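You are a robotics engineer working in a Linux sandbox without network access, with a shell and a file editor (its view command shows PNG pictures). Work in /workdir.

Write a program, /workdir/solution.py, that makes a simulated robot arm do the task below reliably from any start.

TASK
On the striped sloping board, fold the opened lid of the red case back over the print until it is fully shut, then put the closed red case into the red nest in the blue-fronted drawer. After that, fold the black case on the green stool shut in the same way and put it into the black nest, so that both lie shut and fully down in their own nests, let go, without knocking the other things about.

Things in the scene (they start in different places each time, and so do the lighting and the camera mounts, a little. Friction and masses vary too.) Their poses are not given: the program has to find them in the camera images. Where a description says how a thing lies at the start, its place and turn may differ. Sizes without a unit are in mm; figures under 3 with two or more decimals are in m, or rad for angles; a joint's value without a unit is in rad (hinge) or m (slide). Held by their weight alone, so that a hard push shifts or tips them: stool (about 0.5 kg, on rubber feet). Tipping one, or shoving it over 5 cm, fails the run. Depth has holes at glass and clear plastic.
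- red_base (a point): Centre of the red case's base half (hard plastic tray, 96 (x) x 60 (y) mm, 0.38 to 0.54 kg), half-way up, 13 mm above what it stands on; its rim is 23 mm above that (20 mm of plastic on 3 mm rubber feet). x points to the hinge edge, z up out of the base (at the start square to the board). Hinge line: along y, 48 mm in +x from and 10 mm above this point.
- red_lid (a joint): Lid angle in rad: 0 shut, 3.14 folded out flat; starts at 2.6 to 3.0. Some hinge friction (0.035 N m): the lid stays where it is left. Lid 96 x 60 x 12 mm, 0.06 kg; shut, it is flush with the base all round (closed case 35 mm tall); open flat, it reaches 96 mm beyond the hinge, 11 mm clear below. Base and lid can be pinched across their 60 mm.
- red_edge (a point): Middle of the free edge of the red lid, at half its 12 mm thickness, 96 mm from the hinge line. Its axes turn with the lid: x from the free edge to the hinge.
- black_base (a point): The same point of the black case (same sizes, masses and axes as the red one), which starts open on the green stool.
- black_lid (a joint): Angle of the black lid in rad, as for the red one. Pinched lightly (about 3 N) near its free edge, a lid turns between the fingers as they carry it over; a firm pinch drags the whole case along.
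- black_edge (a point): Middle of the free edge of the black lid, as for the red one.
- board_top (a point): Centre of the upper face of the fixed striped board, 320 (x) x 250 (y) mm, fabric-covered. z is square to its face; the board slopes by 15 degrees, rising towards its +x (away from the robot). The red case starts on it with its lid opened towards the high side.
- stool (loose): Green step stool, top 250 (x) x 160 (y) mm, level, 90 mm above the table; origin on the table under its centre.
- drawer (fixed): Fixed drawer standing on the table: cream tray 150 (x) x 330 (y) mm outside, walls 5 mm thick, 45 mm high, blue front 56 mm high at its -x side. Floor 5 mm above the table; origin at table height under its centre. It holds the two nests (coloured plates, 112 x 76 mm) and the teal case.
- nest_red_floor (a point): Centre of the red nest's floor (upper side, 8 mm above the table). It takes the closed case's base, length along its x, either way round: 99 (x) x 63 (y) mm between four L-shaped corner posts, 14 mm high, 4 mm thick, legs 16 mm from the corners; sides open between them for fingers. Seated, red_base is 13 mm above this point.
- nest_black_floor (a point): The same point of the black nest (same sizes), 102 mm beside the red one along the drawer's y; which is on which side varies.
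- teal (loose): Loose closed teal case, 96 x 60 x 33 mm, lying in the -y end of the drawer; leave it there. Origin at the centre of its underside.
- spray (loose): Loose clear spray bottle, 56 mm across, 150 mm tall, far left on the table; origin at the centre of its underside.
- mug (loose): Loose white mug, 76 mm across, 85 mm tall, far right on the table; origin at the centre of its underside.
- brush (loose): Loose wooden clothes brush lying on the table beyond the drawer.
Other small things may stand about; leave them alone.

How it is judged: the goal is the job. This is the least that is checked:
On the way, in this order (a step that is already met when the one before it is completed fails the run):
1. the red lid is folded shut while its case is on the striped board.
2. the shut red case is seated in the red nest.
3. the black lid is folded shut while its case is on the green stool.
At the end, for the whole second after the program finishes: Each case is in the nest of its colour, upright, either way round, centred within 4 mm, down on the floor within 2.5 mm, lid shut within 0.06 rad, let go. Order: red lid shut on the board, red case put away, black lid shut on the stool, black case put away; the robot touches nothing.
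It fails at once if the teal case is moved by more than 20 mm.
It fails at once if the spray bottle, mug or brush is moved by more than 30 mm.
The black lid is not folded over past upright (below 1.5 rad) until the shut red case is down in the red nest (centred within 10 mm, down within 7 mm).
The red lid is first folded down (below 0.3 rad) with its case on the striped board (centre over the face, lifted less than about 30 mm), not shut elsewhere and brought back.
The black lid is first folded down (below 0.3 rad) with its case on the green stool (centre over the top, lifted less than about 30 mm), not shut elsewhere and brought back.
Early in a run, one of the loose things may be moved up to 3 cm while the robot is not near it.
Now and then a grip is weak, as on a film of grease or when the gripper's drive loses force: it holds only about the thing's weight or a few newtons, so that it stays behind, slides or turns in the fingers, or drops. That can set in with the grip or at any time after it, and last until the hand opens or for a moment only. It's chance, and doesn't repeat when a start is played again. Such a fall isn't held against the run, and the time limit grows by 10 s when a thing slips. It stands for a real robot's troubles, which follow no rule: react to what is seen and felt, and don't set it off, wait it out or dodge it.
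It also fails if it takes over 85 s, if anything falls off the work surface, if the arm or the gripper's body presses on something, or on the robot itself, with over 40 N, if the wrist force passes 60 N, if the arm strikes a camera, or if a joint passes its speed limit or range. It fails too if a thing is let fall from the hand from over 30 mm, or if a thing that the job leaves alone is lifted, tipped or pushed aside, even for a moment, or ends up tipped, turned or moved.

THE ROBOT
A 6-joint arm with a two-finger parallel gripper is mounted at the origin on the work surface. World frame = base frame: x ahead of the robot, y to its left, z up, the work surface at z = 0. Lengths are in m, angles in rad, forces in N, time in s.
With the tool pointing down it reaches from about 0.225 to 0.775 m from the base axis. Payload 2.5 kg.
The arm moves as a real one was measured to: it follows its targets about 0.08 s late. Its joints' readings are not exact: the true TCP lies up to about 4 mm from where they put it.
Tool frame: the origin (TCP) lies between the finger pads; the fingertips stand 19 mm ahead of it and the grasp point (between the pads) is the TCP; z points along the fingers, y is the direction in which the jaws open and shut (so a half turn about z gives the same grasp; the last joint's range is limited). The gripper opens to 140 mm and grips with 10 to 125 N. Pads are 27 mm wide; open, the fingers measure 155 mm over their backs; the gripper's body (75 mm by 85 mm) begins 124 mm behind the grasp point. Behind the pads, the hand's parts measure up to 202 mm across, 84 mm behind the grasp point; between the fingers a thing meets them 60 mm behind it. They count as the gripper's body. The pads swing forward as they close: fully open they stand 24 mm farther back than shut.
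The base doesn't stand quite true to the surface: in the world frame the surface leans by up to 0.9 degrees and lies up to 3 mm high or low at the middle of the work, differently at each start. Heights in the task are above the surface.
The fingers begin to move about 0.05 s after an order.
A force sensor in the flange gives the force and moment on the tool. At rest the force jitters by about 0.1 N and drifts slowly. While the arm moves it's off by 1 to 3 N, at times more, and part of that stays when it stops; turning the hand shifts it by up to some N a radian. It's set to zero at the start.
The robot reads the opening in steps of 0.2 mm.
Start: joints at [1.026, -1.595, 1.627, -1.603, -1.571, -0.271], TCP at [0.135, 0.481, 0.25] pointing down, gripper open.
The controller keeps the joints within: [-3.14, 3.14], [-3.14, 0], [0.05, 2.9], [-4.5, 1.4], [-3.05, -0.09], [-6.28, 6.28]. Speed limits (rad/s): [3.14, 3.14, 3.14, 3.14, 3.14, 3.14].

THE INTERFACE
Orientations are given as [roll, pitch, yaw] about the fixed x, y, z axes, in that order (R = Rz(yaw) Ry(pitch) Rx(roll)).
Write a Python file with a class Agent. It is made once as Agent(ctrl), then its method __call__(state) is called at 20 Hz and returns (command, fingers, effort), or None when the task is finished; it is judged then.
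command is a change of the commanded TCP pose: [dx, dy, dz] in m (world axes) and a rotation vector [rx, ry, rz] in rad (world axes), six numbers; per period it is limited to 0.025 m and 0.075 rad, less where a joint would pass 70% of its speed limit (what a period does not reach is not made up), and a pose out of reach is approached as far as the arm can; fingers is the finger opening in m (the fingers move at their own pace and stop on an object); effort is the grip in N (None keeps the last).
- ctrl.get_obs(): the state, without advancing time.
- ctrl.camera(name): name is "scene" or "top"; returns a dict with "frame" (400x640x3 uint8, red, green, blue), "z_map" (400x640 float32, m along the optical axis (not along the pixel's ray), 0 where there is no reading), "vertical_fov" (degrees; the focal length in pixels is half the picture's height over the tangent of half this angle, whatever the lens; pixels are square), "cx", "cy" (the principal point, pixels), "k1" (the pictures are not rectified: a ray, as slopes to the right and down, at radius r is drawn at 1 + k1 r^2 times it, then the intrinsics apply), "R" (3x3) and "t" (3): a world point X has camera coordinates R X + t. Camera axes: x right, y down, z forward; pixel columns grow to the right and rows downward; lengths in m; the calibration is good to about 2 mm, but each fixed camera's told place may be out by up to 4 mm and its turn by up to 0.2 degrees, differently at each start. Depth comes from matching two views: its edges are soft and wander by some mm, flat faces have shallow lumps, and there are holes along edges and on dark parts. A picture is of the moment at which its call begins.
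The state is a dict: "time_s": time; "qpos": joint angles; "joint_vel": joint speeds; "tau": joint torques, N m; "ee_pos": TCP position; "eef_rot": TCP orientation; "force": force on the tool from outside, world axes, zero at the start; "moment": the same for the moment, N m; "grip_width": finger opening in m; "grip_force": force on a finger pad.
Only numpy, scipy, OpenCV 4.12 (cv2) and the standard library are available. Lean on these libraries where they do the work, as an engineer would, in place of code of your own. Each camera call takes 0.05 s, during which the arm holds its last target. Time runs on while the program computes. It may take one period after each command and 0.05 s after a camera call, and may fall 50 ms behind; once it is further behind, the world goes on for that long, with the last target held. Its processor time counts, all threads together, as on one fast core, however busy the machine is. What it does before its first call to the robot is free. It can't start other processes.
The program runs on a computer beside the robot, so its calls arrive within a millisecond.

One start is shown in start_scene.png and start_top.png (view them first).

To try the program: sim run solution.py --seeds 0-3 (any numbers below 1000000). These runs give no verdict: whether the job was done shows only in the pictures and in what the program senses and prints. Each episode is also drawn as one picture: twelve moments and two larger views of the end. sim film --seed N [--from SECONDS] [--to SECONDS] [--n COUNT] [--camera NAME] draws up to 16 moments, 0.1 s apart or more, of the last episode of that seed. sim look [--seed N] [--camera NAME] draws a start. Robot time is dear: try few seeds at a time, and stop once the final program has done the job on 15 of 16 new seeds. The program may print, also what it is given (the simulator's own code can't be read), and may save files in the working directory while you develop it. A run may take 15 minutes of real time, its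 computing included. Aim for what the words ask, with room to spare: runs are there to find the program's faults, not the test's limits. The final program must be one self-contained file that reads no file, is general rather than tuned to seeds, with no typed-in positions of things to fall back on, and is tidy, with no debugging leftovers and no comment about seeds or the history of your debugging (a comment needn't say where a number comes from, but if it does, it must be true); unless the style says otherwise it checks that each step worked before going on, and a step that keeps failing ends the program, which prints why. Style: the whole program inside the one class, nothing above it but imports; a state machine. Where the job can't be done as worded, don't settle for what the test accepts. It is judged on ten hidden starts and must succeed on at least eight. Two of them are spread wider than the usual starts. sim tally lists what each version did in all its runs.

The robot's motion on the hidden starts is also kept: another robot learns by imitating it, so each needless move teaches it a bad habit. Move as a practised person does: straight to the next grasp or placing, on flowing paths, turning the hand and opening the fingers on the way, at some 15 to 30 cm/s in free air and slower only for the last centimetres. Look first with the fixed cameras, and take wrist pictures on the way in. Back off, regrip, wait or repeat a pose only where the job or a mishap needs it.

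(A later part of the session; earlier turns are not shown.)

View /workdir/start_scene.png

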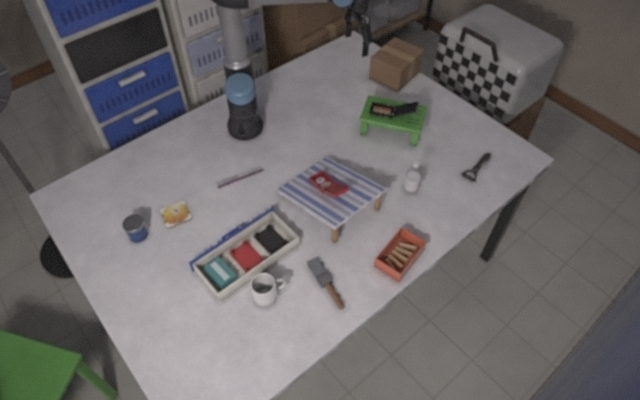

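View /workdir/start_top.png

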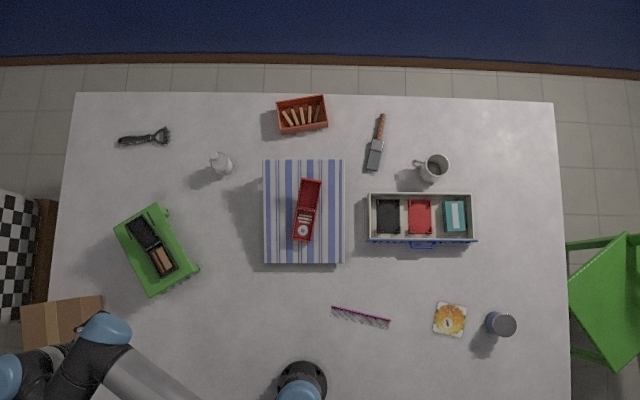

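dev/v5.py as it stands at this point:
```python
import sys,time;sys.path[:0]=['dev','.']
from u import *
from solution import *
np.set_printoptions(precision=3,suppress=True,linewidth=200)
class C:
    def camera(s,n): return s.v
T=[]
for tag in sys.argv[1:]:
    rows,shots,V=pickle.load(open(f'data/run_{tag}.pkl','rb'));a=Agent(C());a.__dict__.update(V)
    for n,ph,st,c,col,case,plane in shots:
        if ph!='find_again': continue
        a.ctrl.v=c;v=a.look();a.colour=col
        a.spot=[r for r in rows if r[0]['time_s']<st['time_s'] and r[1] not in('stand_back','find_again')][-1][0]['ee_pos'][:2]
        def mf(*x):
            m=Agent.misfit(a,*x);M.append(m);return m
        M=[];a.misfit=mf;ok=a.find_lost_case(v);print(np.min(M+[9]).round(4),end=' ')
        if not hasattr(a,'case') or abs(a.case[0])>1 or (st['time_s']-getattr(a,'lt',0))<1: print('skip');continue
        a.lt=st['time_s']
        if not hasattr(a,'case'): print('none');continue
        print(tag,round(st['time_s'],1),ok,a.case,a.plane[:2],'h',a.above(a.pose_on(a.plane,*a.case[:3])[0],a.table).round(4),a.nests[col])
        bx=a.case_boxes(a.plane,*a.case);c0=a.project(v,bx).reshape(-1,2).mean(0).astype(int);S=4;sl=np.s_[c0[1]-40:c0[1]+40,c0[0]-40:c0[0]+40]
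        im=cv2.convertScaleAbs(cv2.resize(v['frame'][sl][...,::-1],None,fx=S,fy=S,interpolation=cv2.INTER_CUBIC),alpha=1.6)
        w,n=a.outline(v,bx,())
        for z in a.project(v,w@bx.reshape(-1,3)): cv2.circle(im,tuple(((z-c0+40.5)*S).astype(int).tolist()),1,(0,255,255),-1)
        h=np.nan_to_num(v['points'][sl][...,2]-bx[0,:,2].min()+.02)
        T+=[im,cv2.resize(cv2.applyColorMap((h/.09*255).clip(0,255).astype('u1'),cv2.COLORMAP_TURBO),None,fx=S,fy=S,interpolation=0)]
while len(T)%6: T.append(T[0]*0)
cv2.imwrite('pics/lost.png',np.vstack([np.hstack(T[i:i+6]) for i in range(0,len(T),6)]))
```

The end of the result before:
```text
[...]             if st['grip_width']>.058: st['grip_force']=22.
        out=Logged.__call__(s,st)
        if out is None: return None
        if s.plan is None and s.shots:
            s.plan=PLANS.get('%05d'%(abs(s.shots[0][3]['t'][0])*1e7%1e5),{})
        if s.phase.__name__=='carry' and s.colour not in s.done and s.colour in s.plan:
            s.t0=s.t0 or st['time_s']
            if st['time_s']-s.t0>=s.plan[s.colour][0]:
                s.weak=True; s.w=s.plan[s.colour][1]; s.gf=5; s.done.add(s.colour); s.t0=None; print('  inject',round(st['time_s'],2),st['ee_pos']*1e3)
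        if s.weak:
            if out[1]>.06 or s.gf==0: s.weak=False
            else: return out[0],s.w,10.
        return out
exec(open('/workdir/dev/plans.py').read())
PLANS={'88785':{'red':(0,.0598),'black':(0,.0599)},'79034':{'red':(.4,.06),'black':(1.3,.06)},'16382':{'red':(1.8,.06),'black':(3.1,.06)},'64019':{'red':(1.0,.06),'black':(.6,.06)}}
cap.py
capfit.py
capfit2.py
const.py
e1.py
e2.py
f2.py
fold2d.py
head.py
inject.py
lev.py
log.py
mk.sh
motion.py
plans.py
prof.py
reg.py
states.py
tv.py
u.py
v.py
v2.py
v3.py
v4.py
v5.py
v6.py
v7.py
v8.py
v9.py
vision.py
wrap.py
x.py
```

```bash
cd /workdir && cat > /tmp/t.py <<'E'
import re
s=open('dev/v5.py').read()
s=s.replace("M=[];a.misfit=mf;","M=[];a.misfit=mf;a.settle=lambda v,pl,pt,p:(print('guess',p,end=' '),print('agree',Agent.settle(a,v,pl,pt,p)));")
exec(s)
E
python3 /tmp/t.py 79034 16382 18697 23402 79515 64019 88785; cat dev/wrap.py
```

```text
guess [0.418 0.14  6.032 0.   ] agree 60
0.0013 79034 11.8 True [ 0.42   0.138  6.053 -0.007] [0.248 0.042] h 0.054 [ 0.607 -0.165 -0.068]
guess [ 0.608 -0.266  3.028  0.   ] agree 19
0.001 79034 44.6 True [ 0.614 -0.266  3.074  0.001] [0.084 0.02 ] h 0.0145 [ 0.601 -0.267 -0.068]
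guess [ 0.596 -0.255  3.132  0.   ] agree 13
0.0011 16382 15.3 True [ 0.592 -0.258  3.113 -0.002] [0.077 0.134] h 0.0164 [ 0.58  -0.264 -0.096]
guess [ 0.579 -0.355  3.132  0.   ] agree 22
0.0013 16382 43.2 True [ 0.587 -0.355  3.04   0.002] [0.046 0.129] h 0.0187 [ 0.57  -0.366 -0.096]
guess [ 0.577 -0.354  3.103  0.   ] agree 21
0.0015 skip
guess [ 0.577 -0.356  3.096  0.   ] agree 22
0.0013 skip
guess [ 0.577 -0.354  3.072  0.   ] agree 20
0.0013 skip
9 skip
guess [ 0.615 -0.23   2.968  0.   ] agree 23
0.0028 18697 34.4 True [ 0.623 -0.227  3.009  0.002] [0.108 0.136] h 0.0196 [ 0.608 -0.236 -0.136]
guess [ 0.549 -0.219  3.116  0.   ] agree 19
0.0009 23402 33.0 True [ 0.565 -0.223  3.063  0.   ] [-0.073 -0.041] h 0.0085 [ 0.55  -0.218 -0.083]
guess [0.382 0.439 0.258 2.992] agree 49
0.0012 79515 23.1 True [0.383 0.433 0.19  2.913] [-0.009 -0.004] h 0.09 [ 0.517 -0.181  0.029]
guess [0.384 0.438 0.285 3.142] agree 51
0.0012 79515 30.6 True [0.382 0.432 0.284 3.093] [-0.009 -0.004] h 0.09 [ 0.517 -0.181  0.029]
guess [0.383 0.445 0.325 3.142] agree 49
0.0017 79515 37.7 True [0.384 0.437 0.375 3.091] [-0.009 -0.004] h 0.09 [ 0.517 -0.181  0.029]
guess [0.382 0.452 0.396 3.142] agree 54
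0.0021 79515 44.9 True [0.385 0.443 0.445 3.1  ] [-0.009 -0.004] h 0.09 [ 0.517 -0.181  0.029]
9 skip
9 skip
9 skip
9 skip
9 skip


import pickle, os, time
Base = Agent
class Agent(Base):
    def __init__(s, ctrl):
        class Spy:
            def get_obs(_): return ctrl.get_obs()
            def camera(_, n):
                st=ctrl.get_obs(); c=ctrl.camera(n); s.shots.append((n,s.phase.__name__,st,c,s.colour,getattr(s,'case',None),getattr(s,'plane',None))); return c
        s.shots=[]; s.rows=[]; s.name=None; s.line=''
        np.set_printoptions(precision=1,suppress=True,linewidth=200)
        Base.__init__(s, Spy())
    def touch(s,d,*a):
        f=yield from Base.touch(s,d,*a)
        if s.phase.__name__=='seat':
            o,A=s.nest_pose()
            k=np.abs(d@A).argmax()
            s.line+=' none' if f is None else ' %s%.1f'%('xyz'[k],((f+s.low_corner()-o)@A+(.0495,.0315,0))[k]*1e3 if abs(s.rot[:,2]@A[:,2])<.999 else ((f-o)@A[:,2]-s.hold)*1e3)
        return f
    def follow_case(s,v):
        c=s.case; Base.follow_case(s,v)
        if s.case is not c: print('  followed',(s.case-c)*1e3)
    def __call__(s, st):
        try: out=Base.__call__(s, st)
        except Exception:
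            import traceback; print(traceback.format_exc()); out=None
        n=s.phase.__name__
        s.rows.append((st,n,s.colour,s.pos.copy(),s.rot.copy(),s.fingers,s.effort))
        if n!=s.name or out is None:
            if s.name in('reach_lid','reach_case'): s.line+=f' {s.colour} {[round(float(v),3) for v in s.case]} gap{s.seen_gap*1e3}'
            if s.name=='carry': s.line+=f' gap{s.seen_gap*1e3}'
            if s.name in('pinch_lid','press_lid'): s.line+=f' felt{s.felt_gap@s.case_pose()[1]*1e3}'
            if (n in('next_case','stand_back') or out is None) and s.line: print(f"  {st['time_s']:.1f}{s.line}"); s.line=''
            if n=='withdraw' and s.line: print(f"  {st['time_s']:.1f}{s.line}"); s.line=''
            s.name=n
        if out is None:
            c=s.shots[0][3]; tag='%05d'%(abs(c['t'][0])*1e7%1e5)
            s.ctrl.camera('top'); s.ctrl.camera('scene'); print('tag',tag)
            pickle.dump((s.rows,s.shots,{k:v for k,v in vars(s).items() if k in('table','board','stool','nests','depth_scale')}),open(f'/workdir/data/run_{tag}.pkl','wb'))
        return out
```

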